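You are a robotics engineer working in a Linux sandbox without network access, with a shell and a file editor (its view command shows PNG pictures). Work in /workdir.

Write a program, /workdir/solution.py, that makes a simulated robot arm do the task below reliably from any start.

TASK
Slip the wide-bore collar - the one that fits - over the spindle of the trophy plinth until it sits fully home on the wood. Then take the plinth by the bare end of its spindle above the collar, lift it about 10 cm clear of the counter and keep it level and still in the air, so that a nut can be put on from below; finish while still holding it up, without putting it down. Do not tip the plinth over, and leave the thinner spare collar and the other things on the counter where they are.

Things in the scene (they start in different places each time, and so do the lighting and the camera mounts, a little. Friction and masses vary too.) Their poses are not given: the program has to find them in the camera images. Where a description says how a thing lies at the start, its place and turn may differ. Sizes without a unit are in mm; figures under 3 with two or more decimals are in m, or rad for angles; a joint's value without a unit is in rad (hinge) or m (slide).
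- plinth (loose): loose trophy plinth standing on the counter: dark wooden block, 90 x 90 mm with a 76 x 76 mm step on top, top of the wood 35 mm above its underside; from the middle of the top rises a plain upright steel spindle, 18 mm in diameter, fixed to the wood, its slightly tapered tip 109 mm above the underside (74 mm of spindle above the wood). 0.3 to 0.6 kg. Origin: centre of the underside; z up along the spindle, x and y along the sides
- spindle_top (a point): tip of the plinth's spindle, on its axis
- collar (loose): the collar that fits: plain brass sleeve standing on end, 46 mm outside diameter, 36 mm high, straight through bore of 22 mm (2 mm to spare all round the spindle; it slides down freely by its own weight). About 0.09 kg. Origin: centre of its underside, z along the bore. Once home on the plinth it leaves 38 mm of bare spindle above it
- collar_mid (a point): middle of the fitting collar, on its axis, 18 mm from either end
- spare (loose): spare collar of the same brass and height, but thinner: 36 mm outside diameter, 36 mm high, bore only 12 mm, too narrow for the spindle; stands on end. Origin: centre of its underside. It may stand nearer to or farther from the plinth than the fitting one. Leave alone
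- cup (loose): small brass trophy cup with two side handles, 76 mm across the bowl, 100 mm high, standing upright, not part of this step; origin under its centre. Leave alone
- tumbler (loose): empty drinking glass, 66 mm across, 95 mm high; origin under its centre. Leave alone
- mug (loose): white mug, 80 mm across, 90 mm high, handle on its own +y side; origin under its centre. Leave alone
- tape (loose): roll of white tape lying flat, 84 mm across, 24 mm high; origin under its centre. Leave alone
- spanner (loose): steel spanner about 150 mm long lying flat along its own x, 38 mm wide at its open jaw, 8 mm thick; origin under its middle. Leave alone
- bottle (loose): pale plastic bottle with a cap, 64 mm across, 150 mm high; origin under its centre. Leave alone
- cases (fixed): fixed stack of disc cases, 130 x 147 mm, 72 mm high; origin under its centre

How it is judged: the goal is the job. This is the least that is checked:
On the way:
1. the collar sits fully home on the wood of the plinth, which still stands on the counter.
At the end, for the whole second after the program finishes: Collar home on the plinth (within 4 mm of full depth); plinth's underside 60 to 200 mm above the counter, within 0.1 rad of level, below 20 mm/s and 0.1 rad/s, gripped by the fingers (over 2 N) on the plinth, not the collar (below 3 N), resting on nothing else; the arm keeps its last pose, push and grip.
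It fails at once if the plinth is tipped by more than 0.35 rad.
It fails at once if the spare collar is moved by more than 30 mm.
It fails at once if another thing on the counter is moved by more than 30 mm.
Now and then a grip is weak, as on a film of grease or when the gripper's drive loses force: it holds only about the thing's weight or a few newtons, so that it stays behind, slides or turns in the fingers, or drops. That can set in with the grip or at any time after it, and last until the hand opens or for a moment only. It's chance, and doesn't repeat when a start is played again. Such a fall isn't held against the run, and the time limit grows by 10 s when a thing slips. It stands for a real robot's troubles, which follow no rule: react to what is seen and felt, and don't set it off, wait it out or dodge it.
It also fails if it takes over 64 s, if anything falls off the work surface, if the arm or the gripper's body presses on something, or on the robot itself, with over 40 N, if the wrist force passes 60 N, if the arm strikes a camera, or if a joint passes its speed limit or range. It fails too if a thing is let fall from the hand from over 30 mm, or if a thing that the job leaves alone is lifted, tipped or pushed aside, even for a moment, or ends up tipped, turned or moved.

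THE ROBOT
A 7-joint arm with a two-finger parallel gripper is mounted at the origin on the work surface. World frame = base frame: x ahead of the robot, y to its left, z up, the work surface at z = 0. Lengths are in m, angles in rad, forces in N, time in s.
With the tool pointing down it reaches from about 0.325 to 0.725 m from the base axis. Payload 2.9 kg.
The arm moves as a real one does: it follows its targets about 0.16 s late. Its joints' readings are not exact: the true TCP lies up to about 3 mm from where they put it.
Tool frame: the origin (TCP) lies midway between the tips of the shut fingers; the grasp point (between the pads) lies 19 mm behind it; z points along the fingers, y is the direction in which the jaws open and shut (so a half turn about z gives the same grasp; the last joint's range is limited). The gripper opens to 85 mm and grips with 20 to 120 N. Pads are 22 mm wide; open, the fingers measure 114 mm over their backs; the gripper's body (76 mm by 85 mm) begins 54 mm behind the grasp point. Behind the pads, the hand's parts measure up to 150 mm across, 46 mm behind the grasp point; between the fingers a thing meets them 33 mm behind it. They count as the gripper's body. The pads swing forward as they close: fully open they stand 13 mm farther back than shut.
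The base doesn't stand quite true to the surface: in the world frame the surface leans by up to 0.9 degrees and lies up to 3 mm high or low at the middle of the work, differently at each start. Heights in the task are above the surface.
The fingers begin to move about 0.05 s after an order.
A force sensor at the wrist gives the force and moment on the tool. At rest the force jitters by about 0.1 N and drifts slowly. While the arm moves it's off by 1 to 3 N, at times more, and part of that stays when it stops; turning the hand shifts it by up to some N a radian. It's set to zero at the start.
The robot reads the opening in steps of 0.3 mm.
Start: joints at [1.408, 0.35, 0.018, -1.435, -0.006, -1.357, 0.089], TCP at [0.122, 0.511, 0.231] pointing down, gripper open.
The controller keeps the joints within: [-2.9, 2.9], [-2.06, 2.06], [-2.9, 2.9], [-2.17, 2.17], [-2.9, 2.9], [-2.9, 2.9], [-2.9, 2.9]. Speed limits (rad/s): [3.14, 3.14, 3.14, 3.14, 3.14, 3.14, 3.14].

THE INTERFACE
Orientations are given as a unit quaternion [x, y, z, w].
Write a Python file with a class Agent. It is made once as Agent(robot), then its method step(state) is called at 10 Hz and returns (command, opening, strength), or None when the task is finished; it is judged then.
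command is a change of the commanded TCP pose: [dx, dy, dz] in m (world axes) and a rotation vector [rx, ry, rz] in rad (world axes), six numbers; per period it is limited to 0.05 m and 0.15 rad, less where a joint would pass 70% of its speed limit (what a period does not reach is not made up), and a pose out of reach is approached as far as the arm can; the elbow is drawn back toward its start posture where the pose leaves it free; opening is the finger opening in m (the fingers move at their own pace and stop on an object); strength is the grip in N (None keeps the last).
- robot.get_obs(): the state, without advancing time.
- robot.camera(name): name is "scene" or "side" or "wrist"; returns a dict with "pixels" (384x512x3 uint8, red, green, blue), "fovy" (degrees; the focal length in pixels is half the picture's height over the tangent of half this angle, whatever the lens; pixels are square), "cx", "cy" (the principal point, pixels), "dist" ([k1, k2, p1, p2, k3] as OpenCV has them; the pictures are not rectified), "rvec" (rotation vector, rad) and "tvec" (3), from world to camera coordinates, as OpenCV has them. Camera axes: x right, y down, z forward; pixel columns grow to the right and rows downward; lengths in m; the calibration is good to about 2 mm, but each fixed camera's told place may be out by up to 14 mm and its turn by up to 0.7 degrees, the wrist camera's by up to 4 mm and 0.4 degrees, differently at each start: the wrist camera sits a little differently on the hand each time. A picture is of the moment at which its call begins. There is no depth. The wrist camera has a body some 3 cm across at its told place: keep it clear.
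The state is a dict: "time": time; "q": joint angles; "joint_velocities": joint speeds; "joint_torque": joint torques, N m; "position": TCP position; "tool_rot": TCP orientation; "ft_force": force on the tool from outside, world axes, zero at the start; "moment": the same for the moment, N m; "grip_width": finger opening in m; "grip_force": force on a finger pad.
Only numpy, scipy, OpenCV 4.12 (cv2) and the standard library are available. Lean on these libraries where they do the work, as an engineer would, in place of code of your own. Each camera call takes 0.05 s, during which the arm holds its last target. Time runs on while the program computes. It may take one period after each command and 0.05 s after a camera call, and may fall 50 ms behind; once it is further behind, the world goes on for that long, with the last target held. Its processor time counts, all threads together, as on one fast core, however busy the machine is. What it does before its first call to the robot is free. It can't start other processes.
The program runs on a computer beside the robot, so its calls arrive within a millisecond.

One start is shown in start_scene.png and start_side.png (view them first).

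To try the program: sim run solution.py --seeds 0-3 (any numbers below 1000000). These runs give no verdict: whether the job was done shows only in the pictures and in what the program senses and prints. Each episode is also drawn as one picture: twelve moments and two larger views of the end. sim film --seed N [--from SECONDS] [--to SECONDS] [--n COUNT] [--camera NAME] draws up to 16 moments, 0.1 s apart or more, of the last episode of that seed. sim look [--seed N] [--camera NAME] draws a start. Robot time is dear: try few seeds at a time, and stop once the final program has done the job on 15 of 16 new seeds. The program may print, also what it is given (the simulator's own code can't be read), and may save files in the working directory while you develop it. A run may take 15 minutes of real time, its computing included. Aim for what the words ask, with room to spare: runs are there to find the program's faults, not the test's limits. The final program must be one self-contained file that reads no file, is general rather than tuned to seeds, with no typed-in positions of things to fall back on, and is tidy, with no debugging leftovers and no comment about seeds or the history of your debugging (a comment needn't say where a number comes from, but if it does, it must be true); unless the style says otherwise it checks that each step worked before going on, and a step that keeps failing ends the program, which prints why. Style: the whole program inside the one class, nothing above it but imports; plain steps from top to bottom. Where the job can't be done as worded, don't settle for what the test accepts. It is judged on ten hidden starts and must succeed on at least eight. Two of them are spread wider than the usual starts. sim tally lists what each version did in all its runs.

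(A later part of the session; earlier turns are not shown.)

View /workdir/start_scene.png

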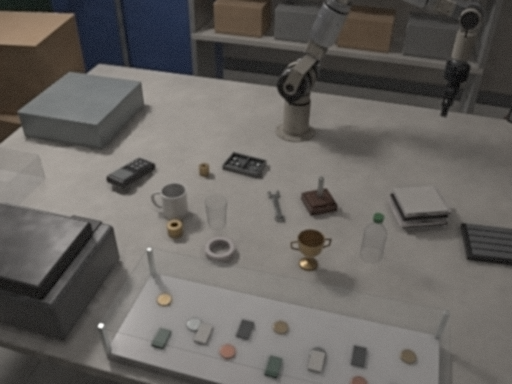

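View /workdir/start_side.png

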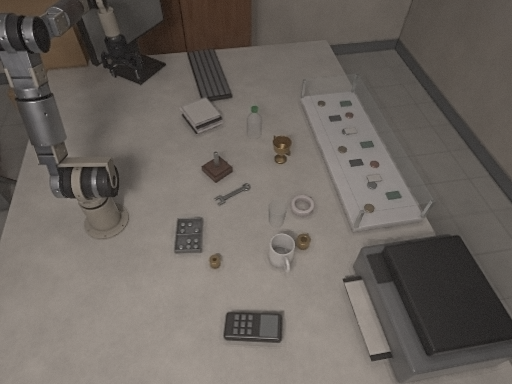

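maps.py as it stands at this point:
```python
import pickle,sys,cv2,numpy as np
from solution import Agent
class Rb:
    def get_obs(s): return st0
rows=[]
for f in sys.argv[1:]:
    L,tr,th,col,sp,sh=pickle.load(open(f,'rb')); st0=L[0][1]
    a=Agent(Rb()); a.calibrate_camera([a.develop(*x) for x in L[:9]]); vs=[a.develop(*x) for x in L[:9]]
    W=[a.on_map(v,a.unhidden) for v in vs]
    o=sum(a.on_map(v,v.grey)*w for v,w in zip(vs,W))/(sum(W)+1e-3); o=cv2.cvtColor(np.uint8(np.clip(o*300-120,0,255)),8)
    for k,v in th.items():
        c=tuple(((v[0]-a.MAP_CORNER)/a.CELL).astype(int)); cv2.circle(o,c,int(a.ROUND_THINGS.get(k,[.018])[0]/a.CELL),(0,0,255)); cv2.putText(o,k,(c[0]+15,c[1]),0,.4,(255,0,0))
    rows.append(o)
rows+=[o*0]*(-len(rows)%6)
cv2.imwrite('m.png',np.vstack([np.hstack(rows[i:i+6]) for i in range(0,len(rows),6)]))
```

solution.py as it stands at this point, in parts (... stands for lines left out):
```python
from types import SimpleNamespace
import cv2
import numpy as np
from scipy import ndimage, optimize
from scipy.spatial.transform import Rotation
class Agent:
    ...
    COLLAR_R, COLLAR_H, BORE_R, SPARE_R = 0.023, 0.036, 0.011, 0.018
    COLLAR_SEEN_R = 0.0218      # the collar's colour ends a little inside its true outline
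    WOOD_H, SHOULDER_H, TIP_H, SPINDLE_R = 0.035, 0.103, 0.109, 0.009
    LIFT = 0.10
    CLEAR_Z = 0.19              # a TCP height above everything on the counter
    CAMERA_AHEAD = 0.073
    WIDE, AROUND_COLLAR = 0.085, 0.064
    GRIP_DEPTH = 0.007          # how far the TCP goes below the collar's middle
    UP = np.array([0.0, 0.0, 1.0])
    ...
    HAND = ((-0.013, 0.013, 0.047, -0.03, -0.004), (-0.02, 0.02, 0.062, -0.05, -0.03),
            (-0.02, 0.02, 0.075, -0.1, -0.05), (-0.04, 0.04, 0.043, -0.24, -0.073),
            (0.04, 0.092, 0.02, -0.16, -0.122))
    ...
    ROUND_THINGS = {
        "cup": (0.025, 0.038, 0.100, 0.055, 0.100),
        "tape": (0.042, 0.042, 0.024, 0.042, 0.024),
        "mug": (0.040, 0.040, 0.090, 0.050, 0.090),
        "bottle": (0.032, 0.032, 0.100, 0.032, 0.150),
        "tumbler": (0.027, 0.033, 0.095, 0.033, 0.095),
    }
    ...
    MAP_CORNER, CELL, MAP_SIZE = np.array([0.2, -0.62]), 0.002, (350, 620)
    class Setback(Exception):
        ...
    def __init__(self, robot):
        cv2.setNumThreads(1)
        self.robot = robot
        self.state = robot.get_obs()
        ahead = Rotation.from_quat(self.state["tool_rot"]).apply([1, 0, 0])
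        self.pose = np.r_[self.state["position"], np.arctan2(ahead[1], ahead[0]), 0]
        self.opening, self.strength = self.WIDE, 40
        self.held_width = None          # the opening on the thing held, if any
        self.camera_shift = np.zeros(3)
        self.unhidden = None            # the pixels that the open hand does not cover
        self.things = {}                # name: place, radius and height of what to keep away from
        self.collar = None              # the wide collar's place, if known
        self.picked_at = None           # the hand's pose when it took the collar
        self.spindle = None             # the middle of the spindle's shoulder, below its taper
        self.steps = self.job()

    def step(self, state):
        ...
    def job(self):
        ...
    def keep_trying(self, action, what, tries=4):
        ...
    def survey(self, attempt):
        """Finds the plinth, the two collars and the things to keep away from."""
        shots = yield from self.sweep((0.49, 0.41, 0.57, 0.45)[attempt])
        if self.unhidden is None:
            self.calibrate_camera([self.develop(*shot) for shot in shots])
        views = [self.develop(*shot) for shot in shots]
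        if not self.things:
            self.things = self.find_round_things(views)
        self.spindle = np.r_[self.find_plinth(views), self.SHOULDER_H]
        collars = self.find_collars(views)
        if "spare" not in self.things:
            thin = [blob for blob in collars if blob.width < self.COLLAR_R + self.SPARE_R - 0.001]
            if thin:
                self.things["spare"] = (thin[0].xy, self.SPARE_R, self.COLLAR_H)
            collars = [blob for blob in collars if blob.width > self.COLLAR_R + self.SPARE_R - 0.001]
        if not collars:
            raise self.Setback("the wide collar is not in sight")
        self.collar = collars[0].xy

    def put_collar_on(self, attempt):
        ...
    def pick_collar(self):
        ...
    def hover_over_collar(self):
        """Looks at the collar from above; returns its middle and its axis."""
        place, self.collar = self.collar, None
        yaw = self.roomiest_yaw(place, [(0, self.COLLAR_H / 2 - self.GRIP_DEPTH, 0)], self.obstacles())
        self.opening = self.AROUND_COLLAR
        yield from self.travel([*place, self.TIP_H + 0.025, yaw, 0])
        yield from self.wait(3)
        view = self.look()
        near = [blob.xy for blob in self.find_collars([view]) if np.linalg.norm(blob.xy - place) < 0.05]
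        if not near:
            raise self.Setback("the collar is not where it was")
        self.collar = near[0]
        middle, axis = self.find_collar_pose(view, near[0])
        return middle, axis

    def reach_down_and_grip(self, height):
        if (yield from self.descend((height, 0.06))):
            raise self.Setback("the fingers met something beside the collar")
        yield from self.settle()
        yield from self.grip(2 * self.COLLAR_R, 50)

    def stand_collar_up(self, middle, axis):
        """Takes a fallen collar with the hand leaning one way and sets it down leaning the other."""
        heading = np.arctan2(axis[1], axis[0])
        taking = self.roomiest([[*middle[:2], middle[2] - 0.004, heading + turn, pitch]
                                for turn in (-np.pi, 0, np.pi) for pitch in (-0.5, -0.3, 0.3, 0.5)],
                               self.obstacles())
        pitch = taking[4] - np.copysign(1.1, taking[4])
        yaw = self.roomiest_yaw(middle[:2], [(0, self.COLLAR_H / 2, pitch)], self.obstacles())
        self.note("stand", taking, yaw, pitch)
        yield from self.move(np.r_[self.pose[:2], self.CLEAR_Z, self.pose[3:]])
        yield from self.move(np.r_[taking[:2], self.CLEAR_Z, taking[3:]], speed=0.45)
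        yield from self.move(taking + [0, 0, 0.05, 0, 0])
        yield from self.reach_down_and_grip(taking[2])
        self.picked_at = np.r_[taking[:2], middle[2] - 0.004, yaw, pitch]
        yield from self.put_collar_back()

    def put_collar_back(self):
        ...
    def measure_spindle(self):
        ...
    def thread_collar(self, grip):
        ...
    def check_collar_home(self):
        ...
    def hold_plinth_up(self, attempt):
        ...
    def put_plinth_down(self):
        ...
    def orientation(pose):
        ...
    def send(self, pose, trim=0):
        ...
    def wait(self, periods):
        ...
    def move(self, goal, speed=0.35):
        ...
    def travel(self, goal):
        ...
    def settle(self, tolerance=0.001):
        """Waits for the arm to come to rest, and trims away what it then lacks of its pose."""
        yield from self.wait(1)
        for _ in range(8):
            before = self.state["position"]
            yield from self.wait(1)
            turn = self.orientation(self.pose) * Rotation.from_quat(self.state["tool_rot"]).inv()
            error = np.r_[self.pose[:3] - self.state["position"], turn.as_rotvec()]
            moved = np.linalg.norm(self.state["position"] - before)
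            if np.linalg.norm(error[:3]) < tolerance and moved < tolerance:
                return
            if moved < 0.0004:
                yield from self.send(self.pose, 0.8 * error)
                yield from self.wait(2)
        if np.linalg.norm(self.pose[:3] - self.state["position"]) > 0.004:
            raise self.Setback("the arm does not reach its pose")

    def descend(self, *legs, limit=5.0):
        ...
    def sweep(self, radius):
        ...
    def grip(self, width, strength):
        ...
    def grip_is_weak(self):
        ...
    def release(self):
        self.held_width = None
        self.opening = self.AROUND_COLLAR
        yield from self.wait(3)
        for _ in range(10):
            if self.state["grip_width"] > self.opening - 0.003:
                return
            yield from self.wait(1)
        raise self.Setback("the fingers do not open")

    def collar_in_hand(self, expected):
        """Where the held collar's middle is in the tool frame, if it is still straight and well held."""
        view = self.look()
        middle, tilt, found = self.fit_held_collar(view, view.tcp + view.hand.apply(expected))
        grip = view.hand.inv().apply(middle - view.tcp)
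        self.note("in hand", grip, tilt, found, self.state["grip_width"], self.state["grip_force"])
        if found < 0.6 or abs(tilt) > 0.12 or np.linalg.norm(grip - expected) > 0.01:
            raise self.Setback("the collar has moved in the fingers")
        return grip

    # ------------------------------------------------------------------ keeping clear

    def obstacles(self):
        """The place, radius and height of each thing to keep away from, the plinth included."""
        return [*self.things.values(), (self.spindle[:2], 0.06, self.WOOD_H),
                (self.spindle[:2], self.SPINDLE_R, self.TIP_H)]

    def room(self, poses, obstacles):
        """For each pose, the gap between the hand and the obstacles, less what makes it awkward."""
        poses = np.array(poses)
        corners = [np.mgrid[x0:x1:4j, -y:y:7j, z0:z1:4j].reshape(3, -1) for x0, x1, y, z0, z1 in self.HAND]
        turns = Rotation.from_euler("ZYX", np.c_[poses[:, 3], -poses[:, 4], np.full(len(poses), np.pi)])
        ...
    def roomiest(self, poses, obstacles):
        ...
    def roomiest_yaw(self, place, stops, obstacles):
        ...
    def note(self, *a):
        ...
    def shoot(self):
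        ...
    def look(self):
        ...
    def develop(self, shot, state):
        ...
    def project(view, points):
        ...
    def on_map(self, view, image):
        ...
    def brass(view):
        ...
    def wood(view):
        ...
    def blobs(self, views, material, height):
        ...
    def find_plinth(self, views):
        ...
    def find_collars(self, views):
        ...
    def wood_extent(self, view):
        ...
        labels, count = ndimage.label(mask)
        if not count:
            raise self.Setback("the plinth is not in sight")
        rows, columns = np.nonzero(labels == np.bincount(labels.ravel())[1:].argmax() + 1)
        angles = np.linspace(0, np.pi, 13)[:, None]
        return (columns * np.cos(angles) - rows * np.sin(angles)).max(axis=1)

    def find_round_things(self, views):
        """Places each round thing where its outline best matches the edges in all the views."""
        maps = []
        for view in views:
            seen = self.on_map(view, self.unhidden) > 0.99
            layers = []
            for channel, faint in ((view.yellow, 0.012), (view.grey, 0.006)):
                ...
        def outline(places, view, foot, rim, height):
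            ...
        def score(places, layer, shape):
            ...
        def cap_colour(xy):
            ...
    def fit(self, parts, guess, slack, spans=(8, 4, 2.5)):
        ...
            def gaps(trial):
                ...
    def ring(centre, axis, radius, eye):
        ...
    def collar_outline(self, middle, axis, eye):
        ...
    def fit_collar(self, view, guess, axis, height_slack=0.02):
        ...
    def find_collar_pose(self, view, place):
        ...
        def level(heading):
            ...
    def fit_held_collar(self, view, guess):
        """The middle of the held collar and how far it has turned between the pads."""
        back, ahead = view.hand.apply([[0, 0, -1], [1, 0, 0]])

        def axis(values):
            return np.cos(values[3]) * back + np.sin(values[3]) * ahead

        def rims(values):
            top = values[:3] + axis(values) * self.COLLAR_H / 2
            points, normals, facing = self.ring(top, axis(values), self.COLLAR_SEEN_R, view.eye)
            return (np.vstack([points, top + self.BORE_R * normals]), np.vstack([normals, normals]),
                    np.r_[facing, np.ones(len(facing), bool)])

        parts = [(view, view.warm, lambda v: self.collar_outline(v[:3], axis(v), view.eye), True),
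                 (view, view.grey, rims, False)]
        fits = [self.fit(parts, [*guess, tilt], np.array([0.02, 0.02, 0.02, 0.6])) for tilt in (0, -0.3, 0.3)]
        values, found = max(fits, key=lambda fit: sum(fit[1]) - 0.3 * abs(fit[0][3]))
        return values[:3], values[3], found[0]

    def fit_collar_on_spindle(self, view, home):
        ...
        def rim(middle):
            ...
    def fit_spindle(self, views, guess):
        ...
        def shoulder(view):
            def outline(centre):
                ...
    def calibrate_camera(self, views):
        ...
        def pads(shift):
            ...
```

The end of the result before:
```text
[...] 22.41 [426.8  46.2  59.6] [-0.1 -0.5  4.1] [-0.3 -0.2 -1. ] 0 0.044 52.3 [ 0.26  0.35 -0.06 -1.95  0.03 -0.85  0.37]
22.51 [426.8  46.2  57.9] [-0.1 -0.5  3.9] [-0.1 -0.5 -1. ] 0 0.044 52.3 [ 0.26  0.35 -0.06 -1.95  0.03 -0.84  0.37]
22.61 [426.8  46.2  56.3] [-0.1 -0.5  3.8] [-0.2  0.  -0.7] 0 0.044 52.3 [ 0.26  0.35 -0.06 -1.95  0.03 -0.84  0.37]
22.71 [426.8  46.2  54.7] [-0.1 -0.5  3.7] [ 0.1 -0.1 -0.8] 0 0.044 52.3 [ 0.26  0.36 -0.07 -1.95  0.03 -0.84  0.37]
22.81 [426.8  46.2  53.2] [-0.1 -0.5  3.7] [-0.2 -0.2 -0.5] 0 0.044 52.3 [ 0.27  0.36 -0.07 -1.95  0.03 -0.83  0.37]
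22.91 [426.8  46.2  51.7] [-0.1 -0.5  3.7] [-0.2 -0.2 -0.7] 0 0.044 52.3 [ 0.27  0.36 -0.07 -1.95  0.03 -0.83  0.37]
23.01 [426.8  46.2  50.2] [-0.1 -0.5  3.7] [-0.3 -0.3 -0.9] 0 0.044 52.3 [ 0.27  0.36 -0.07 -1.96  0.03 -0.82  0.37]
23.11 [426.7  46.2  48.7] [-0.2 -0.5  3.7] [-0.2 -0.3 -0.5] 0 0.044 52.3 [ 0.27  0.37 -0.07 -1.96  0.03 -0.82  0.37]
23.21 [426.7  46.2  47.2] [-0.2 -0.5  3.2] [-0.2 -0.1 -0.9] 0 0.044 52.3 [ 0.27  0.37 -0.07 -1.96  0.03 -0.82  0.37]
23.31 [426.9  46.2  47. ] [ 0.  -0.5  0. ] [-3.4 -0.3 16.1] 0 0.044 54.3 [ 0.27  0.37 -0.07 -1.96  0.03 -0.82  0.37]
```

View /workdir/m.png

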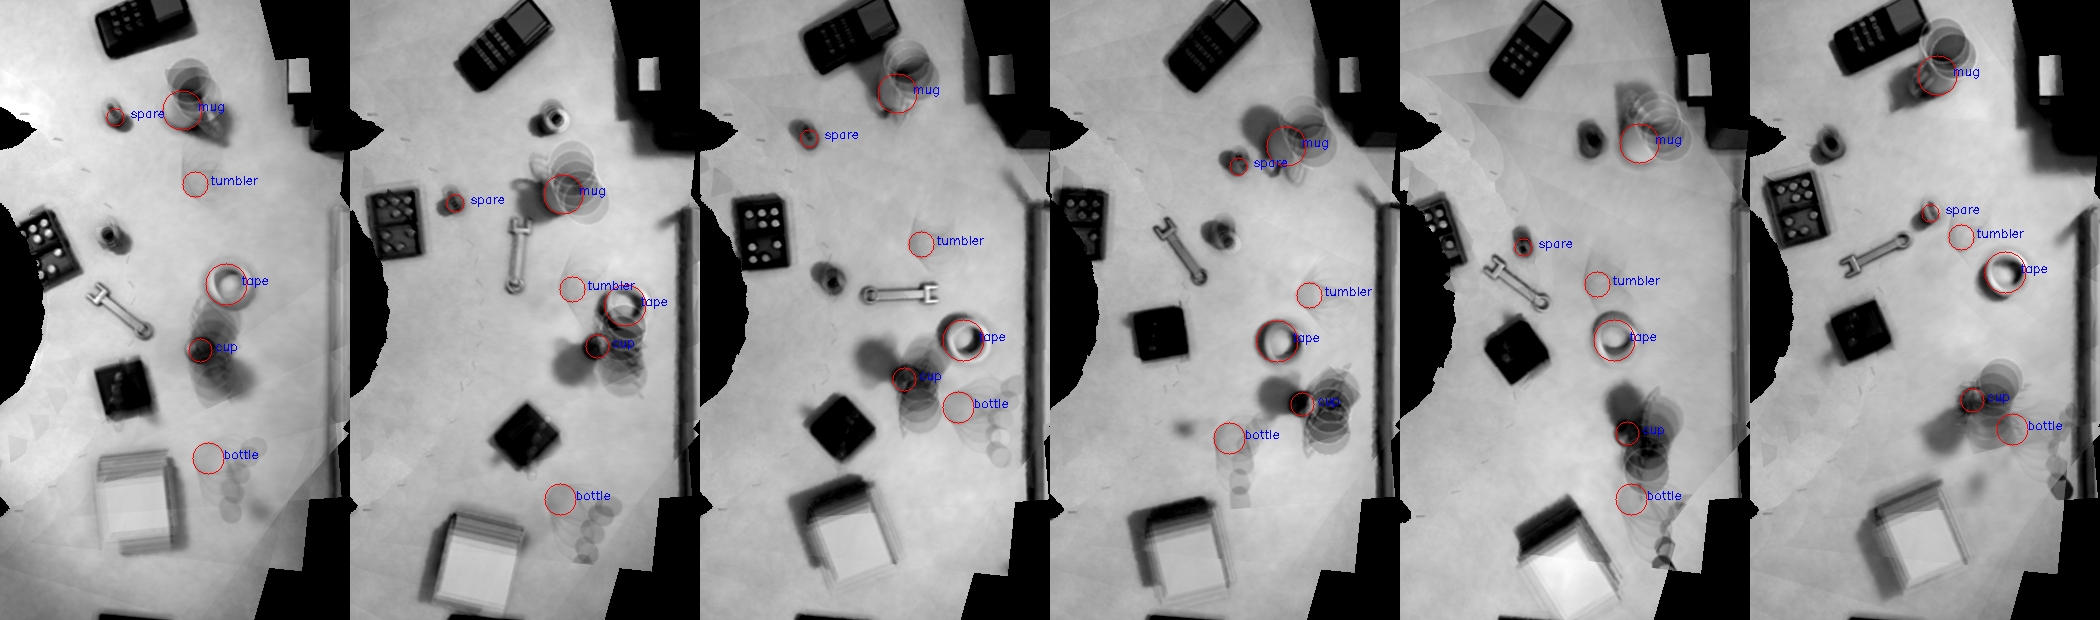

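```bash
cd /workdir; cat > ed.py <<'E'
s=open('solution.py').read()
def rep(a,b):
    global s
    assert s.count(a)==1,(s.count(a),a)
    s=s.replace(a,b)
def save(): open('solution.py','w').write(s)
E
python3 - <<'E'
from ed import *
rep('''        for _ in range(8):
            before''','''        for _ in range(10):
            before''')
rep("if moved < 0.0004:","if moved < 0.0007:")
rep('''        fits = [self.fit(parts, [*guess, tilt], np.array([0.02, 0.02, 0.02, 0.6])) for tilt in (0, -0.3, 0.3)]
        values, found = max(fits, key=lambda fit: sum(fit[1]) - 0.3 * abs(fit[0][3]))
''','''        slack = np.array([0.02, 0.02, 0.02, 0.6])
        values, found = self.fit(parts, [*guess, 0], slack)
        for tilt in (-0.3, 0.3):
            turned, found_turned = self.fit(parts, [*guess, tilt], slack)
            if abs(turned[3]) > 0.2 and sum(found_turned) > sum(found) + 0.1:
                values, found = turned, found_turned
''')
rep("abs(tilt) > 0.12","abs(tilt) > 0.14")
rep('''            self.things = self.find_round_things(views)
''','''            self.things = self.find_round_things(views)
            self.clutter = self.find_clutter(views)
''')
rep('''        self.collar = None              #''','''        self.clutter = np.zeros((0, 2))  # places on the edges of low, dark things
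        self.collar = None              #''')
rep('''    def obstacles(self):
        """The place, radius and height of each thing to keep away from, the plinth included."""
        return [*self.things.values(), (self.spindle[:2], 0.06, self.WOOD_H),
                (self.spindle[:2], self.SPINDLE_R, self.TIP_H)]
''','''    def obstacles(self, collar=None):
        """The place, radius and height of each thing to keep away from, with the clutter by the collar."""
        plinth = [(self.spindle[:2], 0.06, self.WOOD_H), (self.spindle[:2], self.SPINDLE_R, self.TIP_H)]
        clutter = [(place, 0.003, 0.03) for place in self.clutter
                   if collar is not None and 0.04 < np.linalg.norm(place - collar[:2]) < 0.12]
        return [*self.things.values(), *plinth, *clutter]
''')
rep("self.GRIP_DEPTH, 0)], self.obstacles())","self.GRIP_DEPTH, 0)], self.obstacles(place))")
rep("(-0.5, -0.3, 0.3, 0.5)],\n                               self.obstacles())","(-0.5, -0.3, 0.3, 0.5)],\n                               self.obstacles(middle))")
rep("pitch)], self.obstacles())","pitch)], self.obstacles(middle))")
rep('''    def find_round_things(self, views):''','''    def find_clutter(self, views):
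        """Places along the edges of whatever covers the counter darkly in most of the views."""
        seen = sum(self.on_map(view, self.unhidden) for view in views)
        dark = sum(self.on_map(view, self.unhidden & (view.grey < 0.45) & ~self.brass(view)) for view in views)
        covered = ndimage.binary_opening(dark > 0.6 * seen + 0.1, iterations=2)[::4, ::4]
        edges = covered & ~ndimage.binary_erosion(covered)
        return self.MAP_CORNER + np.argwhere(edges)[:, ::-1] * 4 * self.CELL

    def find_round_things(self, views):''')
rep('''        if (yield from self.descend((height, 0.06))):
''','''        if (yield from self.descend((height, 0.06))):
            fingers = self.pose[:3] + self.orientation(self.pose).apply([[0, -0.045, 0], [0, 0.045, 0]])
            self.clutter = np.vstack([self.clutter, fingers[:, :2]])
''')
save()
E
sed -i 's/^    rows.append(o)/    for p in a.find_clutter(vs): cv2.circle(o,tuple(((p-a.MAP_CORNER)\/a.CELL).astype(int)),1,(0,255,0))\n    rows.append(o)/' maps.py; python3 maps.py data/r_*;  mv data/r_* old/; cat solution.py hook.py > dev.py; sim run dev.py --seeds 21,26,27
```

View /workdir/m.png

```text
seed 21: ran (25.34 s, 0.89 s of it while the program computed)
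  peaks (forces smoothed over 0.04 s; joint_speed as a share of its limit): {'wrist_N': 12.47, 'joint_speed': 0.23}
  printed:
    4.1 camera [0.0002 0.0005 0.0012] 1.0
    4.1 yaw 0.0 0.04
    6.7 hover [ 0.5452 -0.1447  0.0193] 0.8929
    8.3 near [ 0.5446 -0.145   0.0183] 0.9464
    10.4 grip 0.0446 51.7122 [-0.6302  0.9196 10.2653]
    10.4 in hand [-0.0009  0.     -0.0065] 0.0178 0.9107 0.0446 51.7122
    11.0 in hand [-0.0009  0.0001 -0.0064] 0.0196 0.9286 0.0446 51.0008
    11.0 yaw -0.3 0.0389
    14.5 spindle [0.4263 0.0468 0.105 ] 1.0 [0.0018 0.0008 0.002 ]
    14.5 in hand [-0.0008 -0.     -0.0066] 0.0185 0.9107 0.0446 51.0168
    16.4 in hand [-0.0017  0.     -0.0056] 0.0377 0.8929 0.0446 51.0173
    19.5 touch 1.0 -0.0009 [-1.998  -0.131  10.8553]
    21.0 home -0.0009 0.9722
    22.0 grip 0.0157 78.5282 [0.0649 0.3685 0.7736]
    24.0 lifted 6.6196 [ 0.     -0.2588 -0.5    -0.7071  0.      0.4483  0.     -0.1895 -0.366   0.      0.      0.      0.    ] [0. 0. 0. 0. 0. 0. 0. 0. 0. 0. 0. 0. 0.] 78.1422
    Done: the collar is home and the plinth is held up by its spindle.
    /workdir/data/r_15680824.pkl
seed 26: ran (26.82 s, 1.07 s of it while the program computed)
  peaks (forces smoothed over 0.04 s; joint_speed as a share of its limit): {'wrist_N': 16.4, 'joint_speed': 0.25}
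  printed:
    4.1 camera [0.0047 0.0015 0.0012] 1.0
    4.1 yaw -0.9 0.0248
    6.9 hover [ 0.5701 -0.1251  0.0149] 0.8571
    9.1 near [ 0.5697 -0.126   0.0148] 0.9286
    11.3 grip 0.0448 51.7033 [-0.551   0.7904 11.3485]
    11.3 in hand [ 0.0002  0.0002 -0.0058] 0.0167 0.9464 0.0448 51.7033
    11.9 in hand [ 0.0003  0.0002 -0.0058] 0.0149 0.9643 0.0446 51.0289
    11.9 yaw 0.0 0.04
    15.8 spindle [0.4407 0.0773 0.0993] 1.0 [ 0.0006 -0.     -0.0037]
    15.8 in hand [-0.0006  0.0001 -0.0047] -0.0296 0.9821 0.0446 51.0455
    17.7 in hand [-0.001   0.     -0.0042] -0.0226 1.0 0.0446 51.0462
    21.0 touch 1.0 -0.0012 [-1.3266  0.2706 16.4813]
    22.5 home -0.0019 1.0
    23.5 grip 0.0157 78.5686 [0.2193 0.5122 0.8967]
    25.5 lifted 6.2737 [0.     0.     0.     0.     0.     0.     0.     0.0186 0.134  0.7071 0.5    0.2588 0.    ] [ 0.     -0.1895  0.      0.      0.366   0.2588  0.     -0.0694 -0.366   0.      0.      0.      0.    ] 78.1756
    Done: the collar is home and the plinth is held up by its spindle.
    /workdir/data/r_15692098.pkl
seed 27: ran (25.52 s, 0.57 s of it while the program computed)
  peaks (forces smoothed over 0.04 s; joint_speed as a share of its limit): {'wrist_N': 10.99, 'joint_speed': 0.18}
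  printed:
    4.1 camera [ 0.0014 -0.0017 -0.0011] 1.0
    4.1 yaw 0.0 0.04
    6.3 hover [ 0.5608 -0.1868  0.017 ] 0.875
    8.0 near [ 0.5605 -0.187   0.0169] 0.9643
    10.5 grip 0.044 52.41 [-0.4299  0.1212  8.8664]
    10.5 in hand [-0.0006 -0.0001 -0.0059] 0.0064 0.9643 0.044 52.41
    11.1 in hand [-0.0004 -0.0001 -0.0061] 0.0096 0.9643 0.044 51.3174
    11.1 yaw 0.0 0.04
    15.0 spindle [0.5095 0.164  0.1054] 1.0 [-0.0009 -0.0009  0.0024]
    15.0 in hand [-0.0005  0.     -0.0059] 0.0033 1.0 0.044 51.2924
    16.5 in hand [-0.0008  0.     -0.0056] 0.0096 1.0 0.044 51.2922
    19.7 touch 1.0 -0.0012 [-2.1383  1.0286 11.0511]
    21.2 home -0.0001 1.0
    22.2 grip 0.0157 79.0066 [-0.1477 -0.0132  1.6566]
    24.2 lifted 7.9517 [ 1.      0.9659  0.866   0.7071  0.     -0.4483 -1.     -0.7071 -0.5    -0.7071 -0.7321 -0.9659 -1.    ] [ 1.      0.7071  0.366   0.     -0.2321  0.      0.      0.      0.      0.      0.      0.      0.    ] 78.1532
    Done: the collar is home and the plinth is held up by its spindle.
    /workdir/data/r_15686176.pkl
seed 21 drawn, picture: /workdir/pics/film_24_21.png
seed 26 drawn, picture: /workdir/pics/film_24_26.png
seed 27 drawn, picture: /workdir/pics/film_24_27.png
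3 run
```

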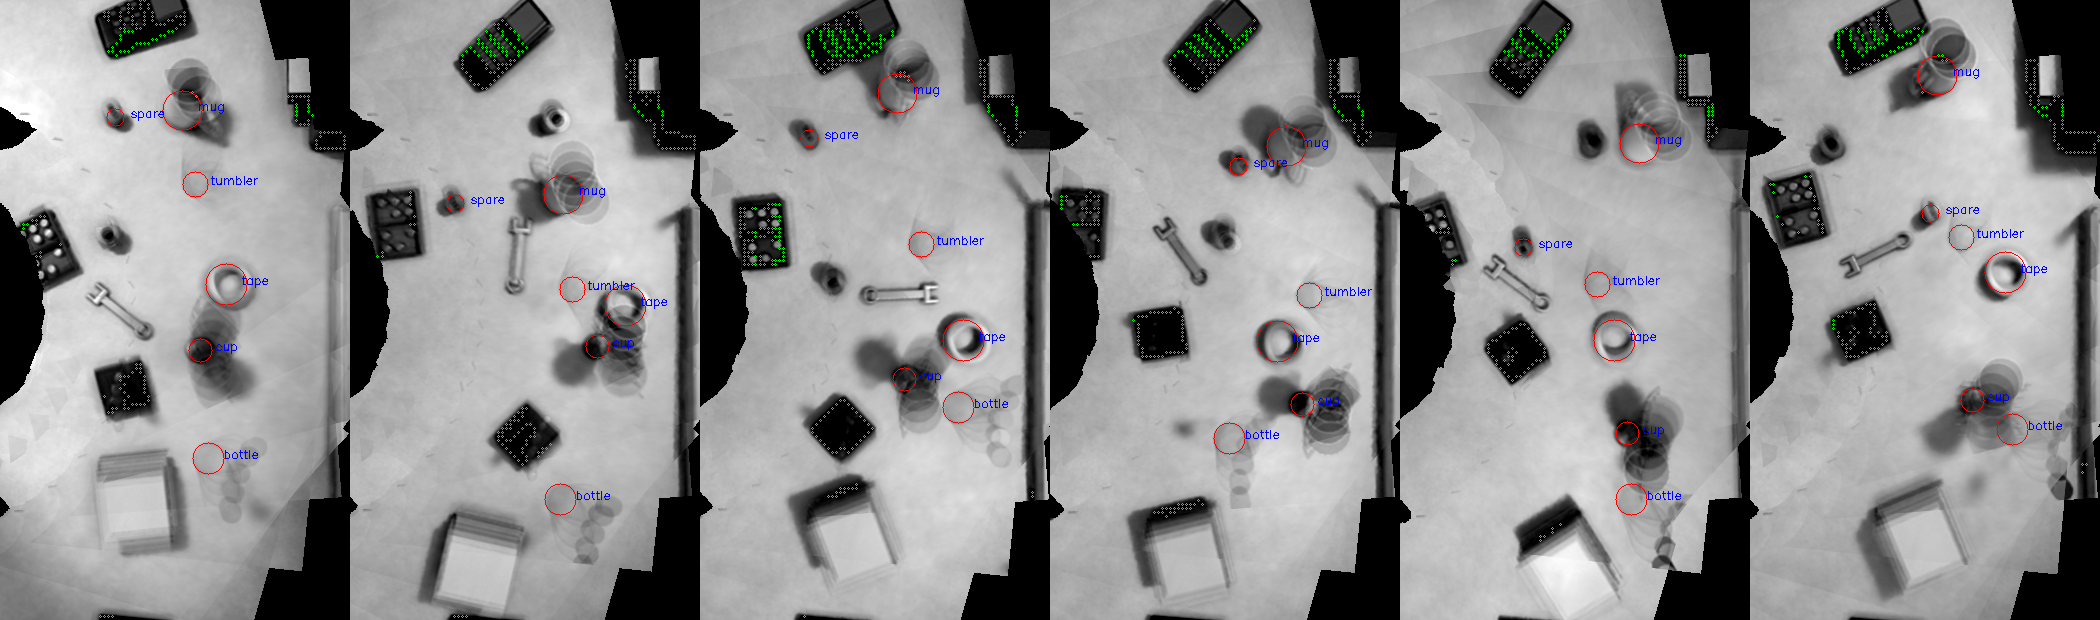

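```bash
cd /workdir; python3 - <<'E'
from ed import *
rep('''        """Places along the edges of whatever covers the counter darkly in most of the views."""
        seen = sum(self.on_map(view, self.unhidden) for view in views)
        dark = sum(self.on_map(view, self.unhidden & (view.grey < 0.45) & ~self.brass(view)) for view in views)
        covered = ndimage.binary_opening(dark > 0.6 * seen + 0.1, iterations=2)[::4, ::4]
        edges = covered & ~ndimage.binary_erosion(covered)
        return self.MAP_CORNER + np.argwhere(edges)[:, ::-1] * 4 * self.CELL
''','''        """Places on the counter where most of the views show a sharp, dark edge."""
        seen = edged = 0
        for view in views:
            darkest, lightest = (extreme(view.grey, np.ones((5, 5))) for extreme in (cv2.erode, cv2.dilate))
            seen += self.on_map(view, self.unhidden)
            edged += self.on_map(view, self.unhidden & (darkest < 0.55) & (lightest - darkest > 0.25))
        return self.MAP_CORNER + np.argwhere((edged > 0.7 * seen + 0.1)[::3, ::3])[:, ::-1] * 3 * self.CELL
''')
save()
E
python3 maps.py old/r_155*
cat > fault.py <<'E'

_B2=Agent
class Agent(_B2):
    done=False
    def measure_spindle(s):
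        if not s.done and MODE in('drop','lie'):
            s.done=True
            if MODE=='drop':
                yield from s.move(s.pose+[0,0,.12,0,0])
                for i,c in enumerate(s.move(np.r_[s.spindle[:2]-[.08,0],s.pose[2:]])):
                    if i==5: s.opening=.055
                    if i==7: s.opening=0
                    yield c
                yield from s.wait(10)
            else:
                yield from s.move(s.pose+[0,0,.1,0,0])
                yield from s.move(np.r_[s.pose[:3],s.pose[3]+YAW,-1.0])
                yield from s.move(np.r_[s.pose[:2],.045,s.pose[3:]])
                s.opening=.06; yield from s.wait(4); s.opening=.06
                yield from s.move(s.pose+[0,0,.12,0,0]); s.opening=0; yield from s.wait(10)
        yield from super().measure_spindle()
    def thread_collar(s,g):
        if not s.done and MODE=='back':
            s.done=True; raise s.Setback('test')
        yield from super().thread_collar(g)
    def wood_extent(s,v):
        r=super().wood_extent(v); s.n=getattr(s,'n',0)+1
        if MODE=='back' and s.n==3: r=r+5
        return r
    def settle(s,*a):
        if MODE=='drop' and s.strength==80 and s.held_width and not getattr(s,'d2',0):
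            s.d2=1; s.opening=.03; yield from s.wait(3); s.opening=0; yield from s.wait(6)
        yield from super().settle(*a)
E
for m in drop:27 back:26 lie:21; do (cat solution.py hook.py fault.py; echo "MODE='${m%:*}';YAW=1.2") > devf.py; sim run devf.py --seeds ${m#*:} | cut -c1-200; done
```

View /workdir/m.png

```text
seed 27: ran (37.58 s, 0.62 s of it while the program computed)
  peaks (forces smoothed over 0.04 s; joint_speed as a share of its limit): {'wrist_N': 11.13, 'joint_speed': 0.22}
  printed:
    4.1 camera [ 0.0014 -0.0017 -0.0011] 1.0
    4.1 yaw 0.3 0.0274
    6.6 hover [ 0.5611 -0.186   0.0172] 0.8929
    8.1 near [ 0.5606 -0.1862  0.0168] 0.9821
    10.3 grip 0.0448 51.6043 [-0.079   0.5316 10.3298]
    10.3 in hand [-0.0006 -0.     -0.0057] 0.0035 0.9643 0.0448 51.6043
    10.8 in hand [-0.0004 -0.     -0.0058] 0.0058 0.9821 0.0448 51.0583
    12.7 s, putting the collar on: it has slipped out of the fingers.
    17.6 yaw 0.6 0.0112
    19.6 s, putting the collar on: the collar is not where it was.
    25.0 yaw 0.6 0.0117
    27.9 s, putting the collar on: the collar is not where it was.
    33.3 yaw 0.6 0.0114
    36.2 s, putting the collar on: the collar is not where it was.
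    Giving up: putting the collar on failed 4 times.
    /workdir/data/r_15789931.pkl
seed 27 drawn, picture: /workdir/pics/film_25_27.png
1 run
seed 26: ran (50.62 s, 0.62 s of it while the program computed)
  peaks (forces smoothed over 0.04 s; joint_speed as a share of its limit): {'wrist_N': 15.06, 'joint_speed': 0.71}
  printed:
    4.1 camera [0.0047 0.0015 0.0012] 1.0
    4.1 yaw -0.9 0.0248
    6.6 hover [ 0.5701 -0.125   0.0148] 0.8393
    8.8 near [ 0.5697 -0.126   0.0149] 0.9107
    11.0 grip 0.0446 5.4939 [ 0.3172 -0.0622  0.9913]
    11.9 grip 0.0437 58.0088 [ 0.1473 -0.1614 -0.4144]
    11.9 in hand [-0.0002  0.0002 -0.0063] 0.0182 0.9643 0.0437 58.0088
    12.4 in hand [-0.0001  0.0002 -0.0065] 0.0165 0.9464 0.0437 58.0364
    12.4 yaw 0.0 0.04
    16.3 spindle [0.4407 0.0773 0.0992] 1.0 [ 0.0007 -0.     -0.0038]
    16.3 in hand [-0.0009  0.0001 -0.0055] -0.0254 0.9643 0.0437 58.1886
    16.3 s, putting the collar on: test.
    20.6 yaw -0.8 0.0264
    21.9 hover [ 0.5706 -0.1249  0.0159] 0.8571
    23.1 near [ 0.5701 -0.1253  0.0143] 0.8929
    25.6 grip 0.0443 51.9861 [ 0.4642 -0.0081  6.9908]
    25.6 in hand [ 0.0001  0.0002 -0.0062] 0.0013 0.9464 0.0443 51.9861
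    26.2 in hand [ 0.0005  0.0001 -0.0065] 0.0134 0.9286 0.0443 51.2996
    26.2 yaw 0.0 0.04
    30.0 spindle [0.4406 0.0772 0.0992] 1.0 [ 0.0006 -0.0001 -0.    ]
    30.0 in hand [-0.0004  0.0001 -0.0054] -0.027 0.9464 0.0443 51.29
    31.9 in hand [-0.0006  0.0001 -0.0052] -0.0207 0.9286 0.0443 51.2892
    35.1 touch 1.0 -0.0014 [-0.9819  0.1876 15.1817]
    36.6 home -0.0019 1.0
    37.6 grip 0.0157 78.4398 [0.0396 0.4509 0.6606]
    39.6 lifted 6.3285 [5.     5.     5.     5.     4.2679 4.0341 4.     4.8105 5.     5.     5.     5.     5.    ] [5.     5.     5.     5.     4.2679 4.0341 4.     5.     5.134  5.7071 5.866  5.9659
    39.6 s, lifting the plinth: the plinth has moved in the fingers.
    41.6 yaw 0.0 0.04
    44.4 spindle [0.4407 0.0769 0.0994] 1.0 [0.0003 0.     0.0002]
    46.3 home -0.0018 1.0
    47.3 grip 0.0157 79.2343 [0.2024 0.2186 6.2571]
    49.3 lifted 11.7111 [-1.      0.1895  0.      0.      0.366   0.2588  0.     -0.291   0.      0.      0.      0.      0.    ] [0. 0. 0. 0. 0. 0. 0. 0. 0. 0. 0. 0. 0.] 78.1981
    Done: the collar is home and the plinth is held up by its spindle.
    /workdir/data/r_15903363.pkl
seed 26 drawn, picture: /workdir/pics/film_26_26.png
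1 run
seed 21: ran (34.39 s, 1.09 s of it while the program computed)
  peaks (forces smoothed over 0.04 s; joint_speed as a share of its limit): {'wrist_N': 8.13, 'joint_speed': 0.71}
  printed:
    4.1 camera [0.0002 0.0005 0.0012] 1.0
    4.1 yaw -0.3 0.0391
    6.6 hover [ 0.5447 -0.1452  0.0189] 0.8571
    8.2 near [ 0.5444 -0.1455  0.0185] 0.9107
    10.8 grip 0.0448 3.695 [-0.0418 -0.1597  0.5226]
    11.7 grip 0.0437 53.7483 [0.2939 0.0956 0.7526]
    11.7 in hand [-0.0004  0.     -0.0062] 0.0174 0.9107 0.0437 53.7483
    12.3 in hand [-0.0008 -0.0002 -0.0058] 0.0003 0.8929 0.0437 53.6408
    17.3 s, putting the collar on: it has slipped out of the fingers.
    23.4 yaw -0.1 0.0397
    26.5 hover [ 0.5564 -0.1274  0.014 ] 0.3393
    26.5 fallen [ 0.5596 -0.1261  0.019   2.369 ] 0.6607
    27.7 near [ 0.5495 -0.1235 -0.0037] 0.5
    27.7 s, putting the collar on: the collar is not seen standing on end.
    28.0 yaw -0.2 0.0394
    29.2 hover [ 0.556  -0.1265  0.014 ] 0.5
    29.2 fallen [ 0.5596 -0.1264  0.019   2.3675] 0.5714
    30.4 near [ 0.5498 -0.1219 -0.0054] 0.5357
    30.4 s, putting the collar on: the collar is not seen standing on end.
    30.8 yaw -0.2 0.0394
    31.9 hover [ 0.5562 -0.127   0.014 ] 0.4643
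    31.9 fallen [ 0.5594 -0.1263  0.019   2.3853] 0.6786
    33.0 near [ 0.5495 -0.1217 -0.006 ] 0.5
    33.0 s, putting the collar on: the collar is not seen standing on end.
    Giving up: putting the collar on failed 4 times.
    /workdir/data/r_15979351.pkl
seed 21 drawn, picture: /workdir/pics/film_27_21.png
1 run
```

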